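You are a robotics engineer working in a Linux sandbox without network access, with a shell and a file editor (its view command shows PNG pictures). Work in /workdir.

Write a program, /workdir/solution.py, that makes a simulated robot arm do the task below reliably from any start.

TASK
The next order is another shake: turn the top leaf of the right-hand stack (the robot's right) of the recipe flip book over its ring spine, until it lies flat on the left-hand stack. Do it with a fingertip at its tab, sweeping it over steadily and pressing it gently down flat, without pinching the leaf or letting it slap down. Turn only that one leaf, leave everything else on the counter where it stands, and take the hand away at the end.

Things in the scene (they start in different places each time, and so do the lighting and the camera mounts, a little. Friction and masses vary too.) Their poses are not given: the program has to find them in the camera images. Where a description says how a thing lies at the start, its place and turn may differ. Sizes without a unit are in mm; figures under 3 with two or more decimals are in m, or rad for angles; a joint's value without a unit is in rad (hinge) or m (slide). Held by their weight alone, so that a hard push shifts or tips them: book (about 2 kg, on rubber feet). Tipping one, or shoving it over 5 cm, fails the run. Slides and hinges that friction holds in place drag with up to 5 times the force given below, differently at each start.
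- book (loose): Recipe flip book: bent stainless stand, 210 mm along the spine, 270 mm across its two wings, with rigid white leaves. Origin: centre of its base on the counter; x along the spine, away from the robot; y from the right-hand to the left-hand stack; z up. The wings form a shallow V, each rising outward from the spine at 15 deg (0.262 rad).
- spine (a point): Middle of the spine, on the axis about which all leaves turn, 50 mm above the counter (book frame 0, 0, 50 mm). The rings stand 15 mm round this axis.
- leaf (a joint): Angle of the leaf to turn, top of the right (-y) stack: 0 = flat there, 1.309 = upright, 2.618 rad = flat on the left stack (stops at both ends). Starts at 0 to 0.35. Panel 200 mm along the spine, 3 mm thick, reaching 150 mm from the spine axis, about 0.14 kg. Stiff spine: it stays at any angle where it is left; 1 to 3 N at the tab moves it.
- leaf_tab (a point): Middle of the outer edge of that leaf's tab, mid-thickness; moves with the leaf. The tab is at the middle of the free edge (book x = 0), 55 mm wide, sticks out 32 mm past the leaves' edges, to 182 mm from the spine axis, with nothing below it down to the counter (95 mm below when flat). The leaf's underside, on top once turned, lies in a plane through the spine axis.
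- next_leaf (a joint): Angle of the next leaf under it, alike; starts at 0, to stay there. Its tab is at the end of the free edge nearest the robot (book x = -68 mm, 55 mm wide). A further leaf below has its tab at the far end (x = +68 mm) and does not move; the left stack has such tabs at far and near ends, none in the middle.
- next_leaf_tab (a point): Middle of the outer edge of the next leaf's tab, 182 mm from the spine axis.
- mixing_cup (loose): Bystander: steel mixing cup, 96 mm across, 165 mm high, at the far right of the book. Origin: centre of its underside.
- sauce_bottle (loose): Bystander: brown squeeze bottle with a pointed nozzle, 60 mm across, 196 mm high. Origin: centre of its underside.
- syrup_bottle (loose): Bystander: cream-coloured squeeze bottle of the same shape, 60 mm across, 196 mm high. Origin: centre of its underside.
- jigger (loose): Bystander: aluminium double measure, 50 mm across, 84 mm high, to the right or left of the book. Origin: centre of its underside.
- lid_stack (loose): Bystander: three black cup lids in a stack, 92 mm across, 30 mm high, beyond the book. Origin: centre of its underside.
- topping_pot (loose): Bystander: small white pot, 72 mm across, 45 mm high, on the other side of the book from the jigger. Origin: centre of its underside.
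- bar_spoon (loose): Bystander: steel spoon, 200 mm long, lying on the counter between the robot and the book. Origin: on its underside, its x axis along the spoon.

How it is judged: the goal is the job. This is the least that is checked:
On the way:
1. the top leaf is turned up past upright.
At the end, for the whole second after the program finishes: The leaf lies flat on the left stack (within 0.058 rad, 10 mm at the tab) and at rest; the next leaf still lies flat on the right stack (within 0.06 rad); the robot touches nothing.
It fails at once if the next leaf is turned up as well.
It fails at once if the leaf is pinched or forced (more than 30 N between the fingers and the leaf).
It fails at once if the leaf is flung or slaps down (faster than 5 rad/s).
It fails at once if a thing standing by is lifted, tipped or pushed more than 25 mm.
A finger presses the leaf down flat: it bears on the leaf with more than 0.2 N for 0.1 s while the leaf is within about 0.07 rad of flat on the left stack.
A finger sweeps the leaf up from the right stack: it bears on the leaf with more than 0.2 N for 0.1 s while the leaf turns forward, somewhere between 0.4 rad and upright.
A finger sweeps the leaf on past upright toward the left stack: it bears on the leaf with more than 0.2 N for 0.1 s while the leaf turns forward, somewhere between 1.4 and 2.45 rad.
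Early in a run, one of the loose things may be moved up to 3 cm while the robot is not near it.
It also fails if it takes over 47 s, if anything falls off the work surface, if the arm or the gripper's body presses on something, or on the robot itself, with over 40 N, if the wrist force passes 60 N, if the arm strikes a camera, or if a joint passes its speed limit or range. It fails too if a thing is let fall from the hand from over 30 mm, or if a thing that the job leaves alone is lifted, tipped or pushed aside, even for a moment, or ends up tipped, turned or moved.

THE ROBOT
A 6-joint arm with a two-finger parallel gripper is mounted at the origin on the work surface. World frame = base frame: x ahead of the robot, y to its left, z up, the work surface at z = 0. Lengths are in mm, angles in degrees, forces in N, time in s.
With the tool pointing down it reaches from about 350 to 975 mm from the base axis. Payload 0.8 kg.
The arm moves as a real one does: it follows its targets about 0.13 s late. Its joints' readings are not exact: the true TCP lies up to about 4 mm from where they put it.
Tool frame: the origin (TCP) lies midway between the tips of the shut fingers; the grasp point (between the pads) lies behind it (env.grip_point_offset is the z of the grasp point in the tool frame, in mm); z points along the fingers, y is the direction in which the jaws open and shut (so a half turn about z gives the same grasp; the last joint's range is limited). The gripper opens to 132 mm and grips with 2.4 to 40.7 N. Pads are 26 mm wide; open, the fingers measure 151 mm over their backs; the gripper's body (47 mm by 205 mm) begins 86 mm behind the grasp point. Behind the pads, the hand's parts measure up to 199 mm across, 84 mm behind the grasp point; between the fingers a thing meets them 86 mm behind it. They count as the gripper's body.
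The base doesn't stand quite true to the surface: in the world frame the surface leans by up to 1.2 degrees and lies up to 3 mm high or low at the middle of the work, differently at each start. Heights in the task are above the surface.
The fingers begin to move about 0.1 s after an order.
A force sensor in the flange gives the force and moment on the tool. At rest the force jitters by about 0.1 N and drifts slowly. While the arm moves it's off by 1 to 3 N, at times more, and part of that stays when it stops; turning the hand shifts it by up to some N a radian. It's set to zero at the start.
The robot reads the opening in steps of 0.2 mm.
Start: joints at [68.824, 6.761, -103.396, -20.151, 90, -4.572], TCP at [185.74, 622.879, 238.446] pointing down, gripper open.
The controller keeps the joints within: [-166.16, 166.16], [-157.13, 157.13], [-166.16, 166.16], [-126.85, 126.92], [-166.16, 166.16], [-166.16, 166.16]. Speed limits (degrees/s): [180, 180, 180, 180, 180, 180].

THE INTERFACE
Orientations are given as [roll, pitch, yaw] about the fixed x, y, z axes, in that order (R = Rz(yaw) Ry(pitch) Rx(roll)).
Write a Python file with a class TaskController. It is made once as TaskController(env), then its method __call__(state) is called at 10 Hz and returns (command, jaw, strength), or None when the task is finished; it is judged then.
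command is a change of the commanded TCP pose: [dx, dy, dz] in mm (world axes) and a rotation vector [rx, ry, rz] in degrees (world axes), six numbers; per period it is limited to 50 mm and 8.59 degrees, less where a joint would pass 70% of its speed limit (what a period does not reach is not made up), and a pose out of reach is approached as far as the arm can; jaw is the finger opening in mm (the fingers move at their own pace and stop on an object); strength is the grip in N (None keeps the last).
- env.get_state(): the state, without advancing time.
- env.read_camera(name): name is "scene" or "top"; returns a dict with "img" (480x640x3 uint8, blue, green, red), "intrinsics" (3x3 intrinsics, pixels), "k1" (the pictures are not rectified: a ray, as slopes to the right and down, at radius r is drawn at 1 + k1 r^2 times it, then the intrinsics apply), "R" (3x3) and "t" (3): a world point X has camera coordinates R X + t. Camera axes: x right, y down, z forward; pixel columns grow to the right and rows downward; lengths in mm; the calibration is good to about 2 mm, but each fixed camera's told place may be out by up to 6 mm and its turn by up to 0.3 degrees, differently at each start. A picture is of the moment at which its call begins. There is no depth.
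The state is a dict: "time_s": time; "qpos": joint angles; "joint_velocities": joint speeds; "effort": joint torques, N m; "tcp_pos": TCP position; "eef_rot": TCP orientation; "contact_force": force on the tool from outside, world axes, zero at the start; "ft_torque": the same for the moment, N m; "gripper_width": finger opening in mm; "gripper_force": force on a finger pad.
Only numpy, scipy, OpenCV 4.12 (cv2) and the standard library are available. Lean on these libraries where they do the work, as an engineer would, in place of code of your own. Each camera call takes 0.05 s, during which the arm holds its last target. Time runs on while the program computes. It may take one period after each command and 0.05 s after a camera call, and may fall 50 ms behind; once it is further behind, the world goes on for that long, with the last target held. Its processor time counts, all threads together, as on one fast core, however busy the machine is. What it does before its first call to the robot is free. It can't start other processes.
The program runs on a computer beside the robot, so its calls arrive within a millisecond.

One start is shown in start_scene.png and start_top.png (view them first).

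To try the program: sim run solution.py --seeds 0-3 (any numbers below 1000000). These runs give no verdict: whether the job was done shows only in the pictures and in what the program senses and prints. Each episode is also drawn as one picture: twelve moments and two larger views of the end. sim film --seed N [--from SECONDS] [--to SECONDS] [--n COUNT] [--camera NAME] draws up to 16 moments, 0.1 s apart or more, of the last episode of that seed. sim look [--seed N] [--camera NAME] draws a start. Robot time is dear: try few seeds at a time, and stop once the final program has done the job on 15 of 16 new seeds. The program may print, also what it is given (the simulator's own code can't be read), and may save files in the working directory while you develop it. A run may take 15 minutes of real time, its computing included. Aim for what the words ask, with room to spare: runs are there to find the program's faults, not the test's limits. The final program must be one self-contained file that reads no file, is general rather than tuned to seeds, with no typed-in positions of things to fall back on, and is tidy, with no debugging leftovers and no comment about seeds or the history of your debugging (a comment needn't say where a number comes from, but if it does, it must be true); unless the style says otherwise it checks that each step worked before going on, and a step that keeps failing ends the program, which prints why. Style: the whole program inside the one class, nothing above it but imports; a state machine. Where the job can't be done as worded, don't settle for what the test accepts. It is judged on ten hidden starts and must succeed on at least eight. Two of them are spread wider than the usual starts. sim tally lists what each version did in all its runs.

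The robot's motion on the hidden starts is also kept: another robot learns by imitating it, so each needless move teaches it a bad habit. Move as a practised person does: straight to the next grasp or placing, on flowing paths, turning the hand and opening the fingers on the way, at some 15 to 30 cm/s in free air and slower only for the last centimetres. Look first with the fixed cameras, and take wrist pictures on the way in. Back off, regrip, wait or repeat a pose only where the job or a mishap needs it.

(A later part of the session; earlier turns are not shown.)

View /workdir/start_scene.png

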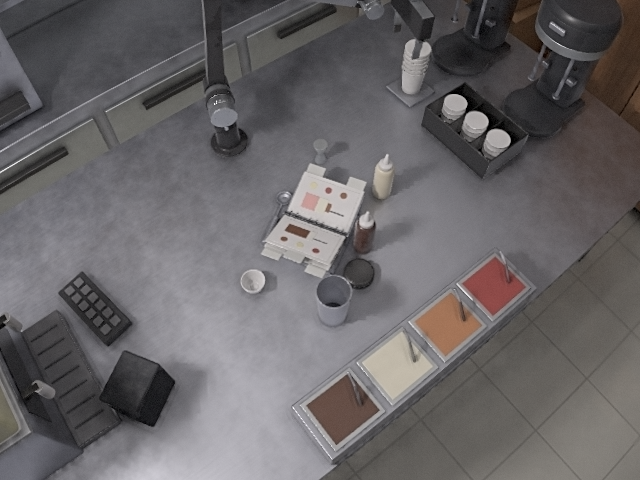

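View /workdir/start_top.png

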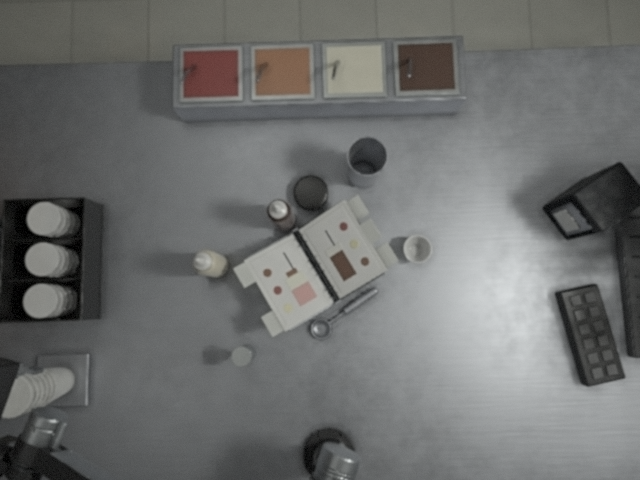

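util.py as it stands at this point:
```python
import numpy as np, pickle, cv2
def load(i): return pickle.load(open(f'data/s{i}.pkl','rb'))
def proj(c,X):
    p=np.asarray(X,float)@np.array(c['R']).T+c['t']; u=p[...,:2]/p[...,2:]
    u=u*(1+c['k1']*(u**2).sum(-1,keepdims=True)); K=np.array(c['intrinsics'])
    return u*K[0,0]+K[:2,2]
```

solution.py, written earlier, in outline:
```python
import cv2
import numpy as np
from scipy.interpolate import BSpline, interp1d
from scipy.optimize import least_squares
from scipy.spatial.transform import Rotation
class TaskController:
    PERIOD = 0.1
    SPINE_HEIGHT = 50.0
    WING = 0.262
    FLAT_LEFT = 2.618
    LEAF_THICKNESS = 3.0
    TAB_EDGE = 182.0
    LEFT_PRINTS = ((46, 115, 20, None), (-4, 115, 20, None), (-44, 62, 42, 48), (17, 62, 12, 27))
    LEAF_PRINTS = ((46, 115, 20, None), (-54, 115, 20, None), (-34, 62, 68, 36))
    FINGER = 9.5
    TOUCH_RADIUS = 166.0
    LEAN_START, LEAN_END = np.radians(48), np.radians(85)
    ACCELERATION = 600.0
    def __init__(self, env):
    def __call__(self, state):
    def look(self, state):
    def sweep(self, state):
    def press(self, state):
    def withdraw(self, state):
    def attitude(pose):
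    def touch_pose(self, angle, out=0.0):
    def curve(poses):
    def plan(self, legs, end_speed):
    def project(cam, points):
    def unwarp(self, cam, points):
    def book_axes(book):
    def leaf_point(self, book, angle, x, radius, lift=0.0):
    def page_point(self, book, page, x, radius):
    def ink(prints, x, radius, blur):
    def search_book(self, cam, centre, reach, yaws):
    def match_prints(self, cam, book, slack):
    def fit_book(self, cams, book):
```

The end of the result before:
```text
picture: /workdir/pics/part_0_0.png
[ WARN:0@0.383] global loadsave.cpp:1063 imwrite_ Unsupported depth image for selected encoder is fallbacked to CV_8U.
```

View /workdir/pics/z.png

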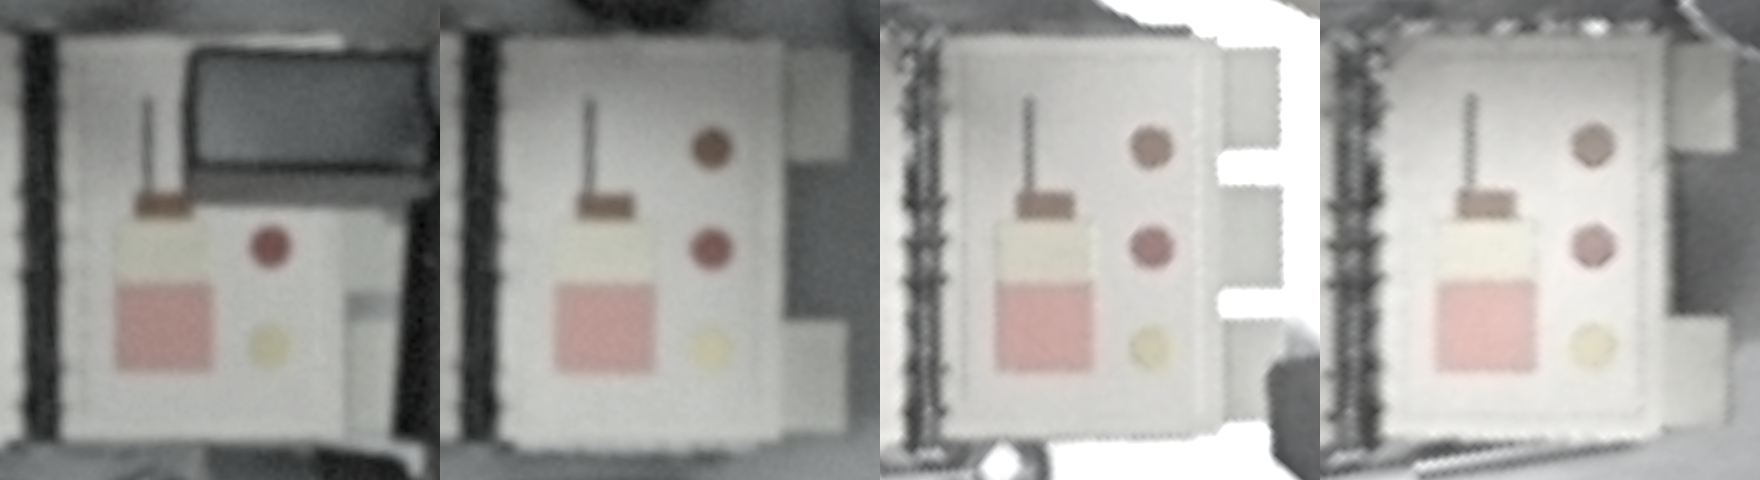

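```bash
cd /workdir; cat > solution.py <<'E'
import cv2
import numpy as np
from scipy.interpolate import BSpline, interp1d
from scipy.optimize import least_squares
from scipy.signal import find_peaks
from scipy.spatial.transform import Rotation


class TaskController:
    """Turns the top leaf of the flip book with the tip of the shut fingers.

    States: locate -> approach -> enter -> lift -> sweep -> press -> withdraw -> inspect.
    A state returns the next hand pose, or None to end the program. After a mishap the hand
    withdraws, and inspect starts another attempt from wherever the leaf then stands.

    Units are mm, rad, N and s. A pose is [x, y, z, roll, pitch, yaw] in the world frame.
    The model is [book pose (6), leaf angle, offset of each camera from its told place (2 x 3)].
    """

    # The book.
    SPINE_HEIGHT = 50.0
    WING = 0.262
    FLAT_LEFT = 2.618
    FLAT_TOLERANCE = 0.045
    LOW_LEAF = 0.5                  # up to this angle the book can be located by its prints
    THICKNESS = 3.0
    TAB_EDGE = 182.0

    # Dark prints on a page: (book x, distance from the spine, length, width or None for a dot).
    # The front of the leaf to turn has its own; its back, the left stack and the next leaf are alike.
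    FRONT_PRINTS = ((46, 115, 20, None), (-54, 115, 20, None), (-34, 62, 68, 36))
    OTHER_PRINTS = ((46, 115, 20, None), (-4, 115, 20, None), (-44, 62, 42, 48), (17, 62, 12, 27))

    # Vision.
    CAMERAS = ("top", "scene")
    WORKSPACE_CENTRE, WORKSPACE_REACH = (600.0, 0.0), 350.0
    PRINT_SCORE = 0.8
    PAGE_SCORE = 0.7

    # The hand and its motion.
    PERIOD = 0.1
    DELAY = 0.23                    # from giving a target until the arm is there
    FINGER_THICKNESS = 9.5
    GRIP = 20.0
    TOUCH_RADIUS = 166.0            # the fingertip's distance from the spine: the middle of the tab
    SLOPE_START, SLOPE_END = np.radians(48), np.radians(85)     # of the fingers, from level
    UNDERCUT = 0.08                 # the finger comes in this far behind the leaf's angle
    TRAVEL_HEIGHT = 285.0
    BASE_CLEARANCE = 450.0
    TRAVEL_SPEED, SWEEP_SPEED, TOUCH_SPEED, PRESS_SPEED = 280.0, 160.0, 60.0, 12.0
    ACCELERATION = 600.0
    PRESS_FORCE, BUMP_FORCE, JAM_FORCE = 3.5, 10.0, 22.0
    MAX_LOOKS, MAX_ATTEMPTS = 5, 3

    def __init__(self, env):
        self.env = env
        self.state = self.locate
        self.sensed = None
        self.model = None
        self.pose = None            # where the path now wants the hand
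        self.sent = None            # the same with the trim added, as commanded
        self.trim = np.zeros(3)
        self.path = []
        self.times, self.poses, self.forces = [], [], []
        self.force_zero = np.zeros(3)
        self.looks = 0
        self.attempts = 0
        self.mishap = None

    def __call__(self, state):
        self.sensed = state
        self.forces.append(np.array(state["contact_force"]))
        if self.pose is None:
            self.pose = np.r_[state["tcp_pos"], np.radians(state["eef_rot"])]
            self.pose[3] %= 2 * np.pi
            self.sent = self.pose
            self.times, self.poses = [state["time_s"] - 1, state["time_s"]], [self.pose] * 2
        pose = self.state()
        if pose is None:
            return None
        target = pose + np.r_[self.trim, 0, 0, 0]
        turn = self.attitude(target) * self.attitude(self.sent).inv()
        command = np.r_[target[:3] - self.sent[:3], turn.as_rotvec(degrees=True)]
        self.pose, self.sent = pose, target
        self.times.append(self.env.get_state()["time_s"])
        self.poses.append(pose)
        return command, 0.0, self.GRIP

    # ---------------------------------------------------------------- states

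    def locate(self):
        """Find the book and the leaf's angle with both cameras."""
        views = self.read_views(self.CAMERAS)
        guess = np.zeros(13)
        guess[[0, 1, 5]] = self.search_book(views["top"], self.WORKSPACE_CENTRE, self.WORKSPACE_REACH,
                                            np.radians(np.arange(-75, 76, 5)))
        guess[6] = 0.17             # the middle of the range in which the leaf starts
        self.model = self.fit_model(views, guess, np.arange(len(guess)))
        if self.model is None:
            self.looks += 1
            return self.pose if self.looks < self.MAX_LOOKS else self.stop("the book cannot be found")
        return self.start_attempt()

    def approach(self):
        """Travel over the book; once past it, look whether it still stands where it was seen."""
        if self.bumped():
            return self.leave("the hand bumped into something on its way")
        if self.path and self.in_book(self.sensed["tcp_pos"])[1] > -0.8 * self.TAB_EDGE:
            return self.follow()
        views = self.read_views(["top"])
        guess = self.model.copy()
        guess[[0, 1, 5]] = self.search_book(views["top"], guess[:2], 60.0,
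                                            guess[5] + np.radians(np.arange(-20, 21, 5)))
        model = self.fit_model(views, guess, [0, 1, 5])
        if model is None:
            return self.leave("the book was lost from sight")
        moved = self.touch_pose(model, model[6]) - self.touch_pose(self.model, model[6])
        self.model = model
        if np.linalg.norm(moved[:3]) > 2.0:
            stride = self.poses[-1] - self.poses[-2]
            self.plan_turn([self.pose, self.pose + 1.5 * stride, *self.entry_poses()],
                           np.linalg.norm(stride[:3]) / self.PERIOD)
        return self.switch(self.enter)

    def enter(self):
        """Slip the fingertip in under the tab."""
        if self.bumped():
            return self.leave("the finger bumped into something beside the tab")
        under = self.entry_poses()[-1]
        if self.path and np.linalg.norm(self.pose[:3] - under[:3]) > 8.0:
            return self.follow()
        self.force_zero = self.recent_force()
        return self.switch(self.lift if self.model[6] < self.LOW_LEAF else self.sweep)

    def lift(self):
        """Raise the leaf, and look whether it has come along."""
        if self.jammed():
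            return self.leave("the leaf would not rise")
        if self.path and self.hand_angle() < self.model[6] + 0.5:
            return self.follow()
        views = self.read_views(["scene"])
        if self.page_score(views, self.FRONT_PRINTS, self.model[6], self.THICKNESS, 1) > self.PAGE_SCORE:
            return self.leave("the finger missed the tab")
        return self.switch(self.sweep)

    def sweep(self):
        """Carry the leaf over the spine until it is almost down."""
        if self.jammed():
            return self.leave("the leaf jammed on its way over")
        if self.path and self.hand_angle() < self.FLAT_LEFT - 0.16:
            return self.follow()
        self.force_zero = self.recent_force()
        return self.switch(self.press)

    def press(self):
        """Ease the leaf down until the left stack is felt to push back."""
        if self.forces[-1][2] - self.force_zero[2] > self.PRESS_FORCE:
            return self.leave(None)
        return self.path.pop(0) if self.path else self.leave("the left stack was not felt")

    def withdraw(self):
        """Draw the hand back along the fingers."""
        return self.path.pop(0) if self.path else self.switch(self.inspect)

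    def inspect(self):
        """Check the result in the pictures, then finish or try again."""
        views = self.read_views(self.CAMERAS)
        angle = self.page_angle(views, self.FRONT_PRINTS, self.THICKNESS, 1)
        if angle is None:
            angle = self.page_angle(views, self.OTHER_PRINTS, 0.0, -1)
        if self.mishap is None and angle is not None and angle > self.FLAT_LEFT - self.FLAT_TOLERANCE:
            next_angle = self.page_angle(views, self.OTHER_PRINTS, 0.0, 1)
            if next_angle is None or next_angle > self.FLAT_TOLERANCE:
                return self.stop("the next leaf is not seen lying flat on the right stack")
            print(f"Done: the leaf is seen at {angle:.2f} rad, the next leaf at {next_angle:.2f} rad.")
            return None
        reason = self.mishap or "the leaf is not seen lying flat on the left stack"
        if self.attempts >= self.MAX_ATTEMPTS:
            return self.stop(reason)
        print(f"Trying again: {reason}.")
        if angle is None or angle < self.LOW_LEAF:
            return self.switch(self.locate)
        self.model[6] = min(angle, self.FLAT_LEFT - 0.2)
        return self.start_attempt()

    # ----------------------------------------------------------- transitions

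    def switch(self, state):
        self.state = state
        return state()

    @staticmethod
    def stop(reason):
        print(f"Stopped: {reason}.")

    def start_attempt(self):
        """Plan one flowing path to the tab and on over the spine, and set off."""
        self.attempts += 1
        beside, under = self.entry_poses()
        if self.hand_angle() < self.model[6] - self.UNDERCUT and self.model[6] > self.LOW_LEAF:
            self.plan_turn([self.pose, under])
            return self.switch(self.enter)
        above = beside - np.r_[self.attitude(self.model).apply([0, 25, 0]), 0, 0, 0]
        crossing = self.pose + np.outer([0.08, 0.6, 1.0], above - self.pose)
        crossing[:, 2] = self.TRAVEL_HEIGHT
        crossing[1, :2] *= max(1.0, self.BASE_CLEARANCE / np.linalg.norm(crossing[1, :2]))
        self.plan_turn([self.pose, *crossing, beside, under])
        return self.switch(self.approach if self.model[6] < self.LOW_LEAF else self.enter)

    def leave(self, mishap):
        """Give up the rest of the path and withdraw from the place that the arm has reached."""
        self.mishap = mishap
        here = self.due_pose()
        away = here - np.r_[self.attitude(here).apply([0, 0, 110]), 0, 0, 0]
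        self.path = self.timed_path(self.curve([here, away]), self.TRAVEL_SPEED)
        return self.switch(self.withdraw)

    # --------------------------------------------------------------- sensing

    def recent_force(self):
        return np.median(self.forces[-7:], axis=0)

    def bumped(self):
        return np.linalg.norm(self.forces[-1] - self.recent_force()) > self.BUMP_FORCE

    def jammed(self):
        return np.linalg.norm(self.forces[-1] - self.force_zero) > self.JAM_FORCE

    def hand_angle(self):
        """The TCP's angle about the spine, counted like the leaf's."""
        _, y, z = self.in_book(self.sensed["tcp_pos"])
        return np.arctan2(y, z - self.SPINE_HEIGHT) + self.FLAT_LEFT / 2

    # -------------------------------------------------------------- geometry

    @staticmethod
    def attitude(pose):
        return Rotation.from_euler("xyz", pose[3:6])

    def in_book(self, point):
        return self.attitude(self.model).inv().apply(point - self.model[:3])

    def leaf_point(self, model, angle, x, radius, ahead):
        """World points on a leaf at this angle; `ahead` is measured from its back, the way it turns."""
        c, s = np.cos(self.WING + angle), np.sin(self.WING + angle)
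        local = np.broadcast_arrays(x, ahead * s - radius * c, self.SPINE_HEIGHT + radius * s + ahead * c)
        return np.stack(local, -1) @ self.attitude(model).as_matrix().T + model[:3]

    def touch_pose(self, model, angle, outward=0.0):
        """The hand pose at which the finger meets the back of the tab at this leaf angle.

        The hand's flat body lies in the plane of the sweep, clear of the things around the book.
        It leans to the right to get under the tab and straightens up as the leaf goes over.
        """
        progress = np.clip((angle - self.LOW_LEAF) / (self.FLAT_LEFT - self.LOW_LEAF), 0, 1)
        slope = self.SLOPE_START + (self.SLOPE_END - self.SLOPE_START) * np.sin(progress * np.pi / 2) ** 2
        attack = slope - self.WING - angle      # while positive, the tab's edge rides on the finger's back
        radius = self.TOUCH_RADIUS + self.FINGER_THICKNESS * np.sin(attack) + outward
        behind = ((self.TAB_EDGE - self.TOUCH_RADIUS) * np.tan(max(attack, 0.0))
                  + self.FINGER_THICKNESS * np.cos(attack))
        return np.r_[self.leaf_point(model, angle, 0.0, radius, -behind), 1.5 * np.pi - slope, 0.0, model[5]]

    def entry_poses(self):
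        """The hand beside the tab, and under it."""
        return [self.touch_pose(self.model, self.model[6] - self.UNDERCUT, outward) for outward in (50.0, 0.0)]

    # ---------------------------------------------------------------- motion

    @staticmethod
    def curve(poses):
        """A smooth curve from the first pose to the last, drawn towards those between."""
        degree = min(3, len(poses) - 1)
        knots = np.r_[np.zeros(degree), np.linspace(0, 1, len(poses) - degree + 1), np.ones(degree)]
        return BSpline(knots, np.array(poses), degree)(np.linspace(0, 1, 200))

    def plan_turn(self, way_in, start_speed=0.0):
        """Join the way in to the tab's arc, which ends a little past flat so that the stack is met."""
        start, flat = self.model[6], self.FLAT_LEFT
        angles = np.arange(start - self.UNDERCUT, flat + 0.09, 0.02)[1:]
        arc = [self.touch_pose(self.model, angle) for angle in angles]
        arc_speed = np.minimum(
            np.interp(angles, [start + 0.03, start + 0.2], [self.TOUCH_SPEED, self.SWEEP_SPEED]),
            np.interp(angles, [flat - 0.3, flat - 0.06], [self.SWEEP_SPEED, self.PRESS_SPEED]))
        travel = self.curve(way_in)
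        self.path = self.timed_path(np.vstack([travel, arc]),
                                    np.r_[np.full(len(travel), self.TRAVEL_SPEED), arc_speed], start_speed)

    def timed_path(self, poses, speed_limit, start_speed=0.0):
        """Resample closely spaced poses to one a period, within the speed and acceleration limits."""
        steps = np.diff(poses[:, :3], axis=0)
        lengths = np.linalg.norm(steps, axis=1) + 1e-9
        bend = np.linalg.norm(np.diff(steps / lengths[:, None], axis=0), axis=1) / lengths[1:]
        speed = np.minimum(speed_limit, np.r_[start_speed, np.sqrt(self.ACCELERATION / (bend + 1e-9)), 0.0])
        gain = 2 * self.ACCELERATION * np.r_[0, np.cumsum(lengths)]
        speeding_up = np.minimum.accumulate(speed ** 2 - gain) + gain
        slowing_down = np.minimum.accumulate((speed ** 2 + gain)[::-1])[::-1] - gain
        speed = np.sqrt(np.minimum(speeding_up, slowing_down).clip(0))
        times = np.r_[0, np.cumsum(2 * lengths / (speed[1:] + speed[:-1]))]
        ticks = np.linspace(0, times[-1], int(np.ceil(times[-1] / self.PERIOD)) + 1)
        return list(interp1d(times, poses, axis=0)(ticks[1:]))

    def due_pose(self, later=0.0):
        """The pose on the path that the lagging arm should have reached by now."""
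        time = min(self.sensed["time_s"] - self.DELAY + later, self.times[-1])
        return interp1d(self.times, self.poses, axis=0)(time)

    def follow(self):
        """Take the path's next pose, and trim out the arm's straying to the side of the path."""
        due = self.due_pose()[:3]
        along = self.due_pose(self.PERIOD / 2)[:3] - self.due_pose(-self.PERIOD / 2)[:3]
        along /= np.linalg.norm(along) + 1e-9
        error = due - self.sensed["tcp_pos"]
        self.trim = np.clip(self.trim + 0.2 * (error - along * (error @ along)), -12.0, 12.0)
        return self.path.pop(0)

    # ---------------------------------------------------------------- vision

    def read_views(self, names):
        return {name: self.env.read_camera(name) for name in names}

    def corrected(self, views, model):
        """The views with the model's camera offsets applied."""
        offsets = dict(zip(self.CAMERAS, model[7:].reshape(-1, 3)))
        return [dict(view, t=view["t"] + offsets[name]) for name, view in views.items()]

    @staticmethod
    def project(view, points):
        local = points @ np.transpose(view["R"]) + view["t"]
        ray = local[..., :2] / local[..., 2:]
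        ray *= 1 + view["k1"] * (ray ** 2).sum(-1, keepdims=True)
        intrinsics = np.asarray(view["intrinsics"])
        return ray * np.diag(intrinsics)[:2] + intrinsics[:2, 2]

    def unwarp(self, view, points):
        """The picture's colours at a grid of world points."""
        pixels = self.project(view, points).astype(np.float32)
        return cv2.remap(view["img"], pixels, None, cv2.INTER_LINEAR).astype(np.float32)

    @staticmethod
    def ink(prints, x, radius, blur):
        """A soft-edged drawing of the prints on a grid of page coordinates."""
        depth = [length / 2 - np.hypot(x - px, radius - pr) if width is None
                 else np.minimum(length / 2 - abs(x - px), width / 2 - abs(radius - pr))
                 for px, pr, length, width in prints]
        return np.clip(0.5 + np.max(depth, axis=0) / blur, 0, 1).astype(np.float32)

    def search_book(self, view, centre, reach, yaws):
        """The book's rough x, y and yaw: where the pattern of its reddish prints fits best."""
        step, half, print_height = 5.0, 140.0, 80.0
        axis = np.arange(-reach - half, reach + half + 1, step)
        gx, gy = np.meshgrid(centre[0] + axis, centre[1] + axis, indexing="ij")
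        plan = self.unwarp(view, np.stack([gx, gy, np.full_like(gx, print_height)], -1))
        redness = np.clip((plan[..., 2] - plan[..., 1]) / (plan[..., 2] + 30), -0.05, 0.15)
        u, v = np.mgrid[-half:half + 1:step, -half:half + 1:step]
        candidates = []
        for yaw in yaws:
            x = u * np.cos(yaw) + v * np.sin(yaw)
            left = (v * np.cos(yaw) - u * np.sin(yaw)) / np.cos(self.WING)
            pattern = self.ink(self.OTHER_PRINTS, x, left, 10) + self.ink(self.FRONT_PRINTS, x, -left, 10)
            _, score, _, (j, i) = cv2.minMaxLoc(cv2.matchTemplate(redness, pattern, cv2.TM_CCOEFF_NORMED))
            candidates.append((score, gx[i, j] + half, gy[i, j] + half, yaw))
        return max(candidates)[1:]

    def find_prints(self, view, model, slack):
        """Rows of (on the leaf?, x, radius, pixel column, pixel row) for the prints found near their places."""
        step, border = 1.5, 8.0
        n = int(slack / step)
        rows = []
        for on_leaf, prints in ((False, self.OTHER_PRINTS), (True, self.FRONT_PRINTS)):
            angle = model[6] if on_leaf else self.FLAT_LEFT
            for px, pr, length, width in prints:
                nx, nr = (int((size / 2 + border) / step) + n for size in (length, width or length))
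                dx, dr = step * np.mgrid[-nx:nx + 1, -nr:nr + 1]
                patch = self.unwarp(view, self.leaf_point(model, angle, px + dx, pr + dr, self.THICKNESS))
                pattern = self.ink(prints, px + dx, pr + dr, 5)[n:-n, n:-n]
                match = cv2.matchTemplate(-patch[..., 1], pattern, cv2.TM_CCOEFF_NORMED)
                _, score, _, (j, i) = cv2.minMaxLoc(match)
                if score > self.PRINT_SCORE and 0 < i < 2 * n and 0 < j < 2 * n:
                    di, dj = ((a - c) / (2 * (a - 2 * b + c) - 1e-9)        # vertex of a parabola
                              for a, b, c in (match[i - 1:i + 2, j], match[i, j - 1:j + 2]))
                    seen = self.leaf_point(model, angle, px + (i + di - n) * step, pr + (j + dj - n) * step,
                                           self.THICKNESS)
                    rows.append((on_leaf, px, pr, *self.project(view, seen)))
        return np.reshape(rows, (-1, 5))

    def fit_model(self, views, guess, free):
        """Fit the model's free entries to the prints in the views; None if too few of them agree."""
        model = guess.copy()

        def pixel_errors():
            return [self.project(view, self.leaf_point(model, np.where(rows[:, 0], model[6], self.FLAT_LEFT),
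                                                       rows[:, 1], rows[:, 2], self.THICKNESS)) - rows[:, 3:]
                    for view, rows in zip(self.corrected(views, model), found)]

        def residuals(values):
            """Pixel errors, the counter's height and lean, and camera offsets, each over its usual size."""
            model[free] = values
            return np.r_[np.vstack(pixel_errors()).ravel() / 0.3, model[2:5] / (2.5, 0.01, 0.01), model[7:] / 4.0]

        for slack in (24.0, 9.0):
            found = [self.find_prints(view, model, slack) for view in self.corrected(views, model)]
            if min(map(len, found)) < 3:
                return None
            model[free] = least_squares(residuals, model[free], loss="soft_l1", f_scale=2.0,
                                        x_scale="jac", max_nfev=20).x
        agreeing = np.vstack(found)[np.linalg.norm(np.vstack(pixel_errors()), axis=1) < 1.0]
        leaf_seen = 6 not in free or agreeing[:, 0].sum() >= 4
        plausible = abs(model[7:]).max() < 20.0 and -0.1 < model[6] < self.LOW_LEAF
        return model if len(agreeing) >= 4 * len(views) and leaf_seen and plausible else None

    def page_score(self, views, prints, angle, ahead, facing):
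        """The best correlation with a page at this angle that faces the way it turns (1) or back (-1)."""
        x, radius = np.mgrid[-76:68:3.0, 30:136:3.0]
        points = self.leaf_point(self.model, angle, x, radius, ahead)
        normal = self.leaf_point(self.model, angle, x[0, 0], radius[0, 0], ahead + facing) - points[0, 0]
        pattern = self.ink(prints, x, radius, 5)
        score = 0.0
        for view in self.corrected(views, self.model):
            to_camera = -np.transpose(view["R"]) @ view["t"] - points[0, 0]
            if normal @ to_camera > 0.12 * np.linalg.norm(to_camera):
                # Only fine detail is compared, so that shadows and glare count for little.
                details = [image - cv2.GaussianBlur(image, (0, 0), 4)
                           for image in (-self.unwarp(view, points)[..., 1], pattern)]
                score = max(score, cv2.matchTemplate(*details, cv2.TM_CCOEFF_NORMED).item())
        return score

    def page_angle(self, views, prints, ahead, facing):
        """The lowest angle at which a page with these prints is seen, or None."""
        angles = np.arange(-0.2, self.FLAT_LEFT + 0.2, 0.015)
        scores = [self.page_score(views, prints, angle, ahead, facing) for angle in angles]
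        peaks, _ = find_peaks(scores, height=self.PAGE_SCORE, distance=30)
        return angles[peaks[0]] if len(peaks) else None
E
cat > tv2.py <<'E'
from util import *
from solution import TaskController as T
import time
np.set_printoptions(precision=2,suppress=True,linewidth=200)
for i in range(16):
    d=load(i); v={n:d[n][0] for n in T.CAMERAS}; c=T(None); g=np.zeros(13); g[6]=.17
    t=time.process_time()
    g[[0,1,5]]=c.search_book(v['top'],c.WORKSPACE_CENTRE,c.WORKSPACE_REACH,np.radians(np.arange(-75,76,5)))
    c.model=m=c.fit_model(v,g,np.arange(13)); t1=time.process_time()
    sc={'scene':v['scene']}
    print(i,m[:7],np.array([c.page_angle(v,c.FRONT_PRINTS,3,1),c.page_angle(v,c.OTHER_PRINTS,3,-1),c.page_score(sc,c.FRONT_PRINTS,m[6],3,1),c.page_score(sc,c.OTHER_PRINTS,2.618,3,-1),c.page_score(v,c.FRONT_PRINTS,2.618,3,-1),c.page_score(v,c.OTHER_PRINTS,m[6],3,1),t1-t,time.process_time()-t1]))
E
python3 tv2.py; cat solution.py wrap.txt > dev.py; sim run dev.py --seeds 1,5,8
```

```text
0 [549.36  57.43   1.57   0.01  -0.     0.18   0.27] [0.28 2.62 0.95 0.86 0.33 0.43 0.06 0.18]
1 [428.05  82.64  -1.24   0.     0.     0.32   0.11] [0.1  2.64 0.95 0.84 0.34 0.43 0.05 0.18]
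2 [522.51 -12.63   0.47   0.01  -0.     0.05   0.21] [0.21 2.61 0.95 0.84 0.34 0.42 0.06 0.17]
3 [462.52   1.    -0.55   0.    -0.01   0.34   0.04] [0.04 2.62 0.95 0.86 0.36 0.42 0.06 0.17]
4 [559.16  44.55   0.26   0.     0.01  -0.24   0.22] [0.22 2.62 0.94 0.85 0.32 0.43 0.05 0.17]
5 [601.68  30.4   -1.2    0.01  -0.     0.06   0.01] [0.01 2.61 0.88 0.86 0.36 0.41 0.05 0.18]
6 [507.1  -76.98   0.22   0.     0.01   0.14   0.34] [0.34 2.62 0.95 0.83 0.36 0.41 0.05 0.18]
7 [510.17 -56.34   0.45   0.    -0.    -0.14   0.1 ] [0.1  2.62 0.94 0.86 0.37 0.41 0.05 0.17]
8 [520.49 117.79  -0.7   -0.     0.     0.59   0.31] [0.3  2.64 0.94 0.85 0.32 0.43 0.06 0.17]
9 [473.77  83.95   0.36   0.     0.     0.11   0.26] [0.27 2.62 0.94 0.86 0.33 0.42 0.05 0.17]
10 [605.62  32.78  -0.41   0.     0.     0.11   0.17] [0.18 2.62 0.94 0.85 0.36 0.43 0.05 0.17]
11 [544.73 -74.06  -1.44   0.    -0.    -0.13   0.06] [0.06 2.62 0.94 0.83 0.33 0.41 0.06 0.17]
12 [450.04 130.89  -1.05  -0.    -0.     0.27   0.14] [0.13 2.62 0.95 0.86 0.33 0.45 0.05 0.17]
13 [587.67 112.15   0.36  -0.     0.     0.12   0.03] [0.03 2.62 0.94 0.85 0.34 0.41 0.06 0.17]
14 [614.27 -82.74   0.86  -0.    -0.    -0.11   0.23] [0.24 2.62 0.94 0.84 0.32 0.42 0.05 0.17]
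15 [512.69 -61.76  -0.4    0.     0.    -0.31   0.2 ] [0.19 2.62 0.94 0.85 0.33 0.43 0.06 0.17]
seed 1: stopped at 0.10 s: the program stopped with an error, or used up its computing time (0.1 s)
  peaks (forces smoothed over 0.04 s; joint_speed as a share of its limit): {'wrist_N': 0.67, 'joint_speed': 0.03}
  printed:
    Traceback (most recent call last):
      File "/workdir/dev.py", line 440, in __call__
        self._log.append((dict(state), np.array(self.pose), getattr(self.step,'__name__','')))
                                                                    ^^^^^^^^^
    AttributeError: 'TaskController' object has no attribute 'step'. Did you mean: 'stop'?
seed 5: stopped at 0.10 s: the program stopped with an error, or used up its computing time (0.1 s)
  peaks (forces smoothed over 0.04 s; joint_speed as a share of its limit): {'wrist_N': 0.59, 'joint_speed': 0.01}
  printed:
    Traceback (most recent call last):
      File "/workdir/dev.py", line 440, in __call__
        self._log.append((dict(state), np.array(self.pose), getattr(self.step,'__name__','')))
                                                                    ^^^^^^^^^
    AttributeError: 'TaskController' object has no attribute 'step'. Did you mean: 'stop'?
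seed 8: stopped at 0.10 s: the program stopped with an error, or used up its computing time (0.1 s)
  peaks (forces smoothed over 0.04 s; joint_speed as a share of its limit): {'wrist_N': 0.55, 'joint_speed': 0.01}
  printed:
    Traceback (most recent call last):
      File "/workdir/dev.py", line 440, in __call__
        self._log.append((dict(state), np.array(self.pose), getattr(self.step,'__name__','')))
                                                                    ^^^^^^^^^
    AttributeError: 'TaskController' object has no attribute 'step'. Did you mean: 'stop'?
3 run
```

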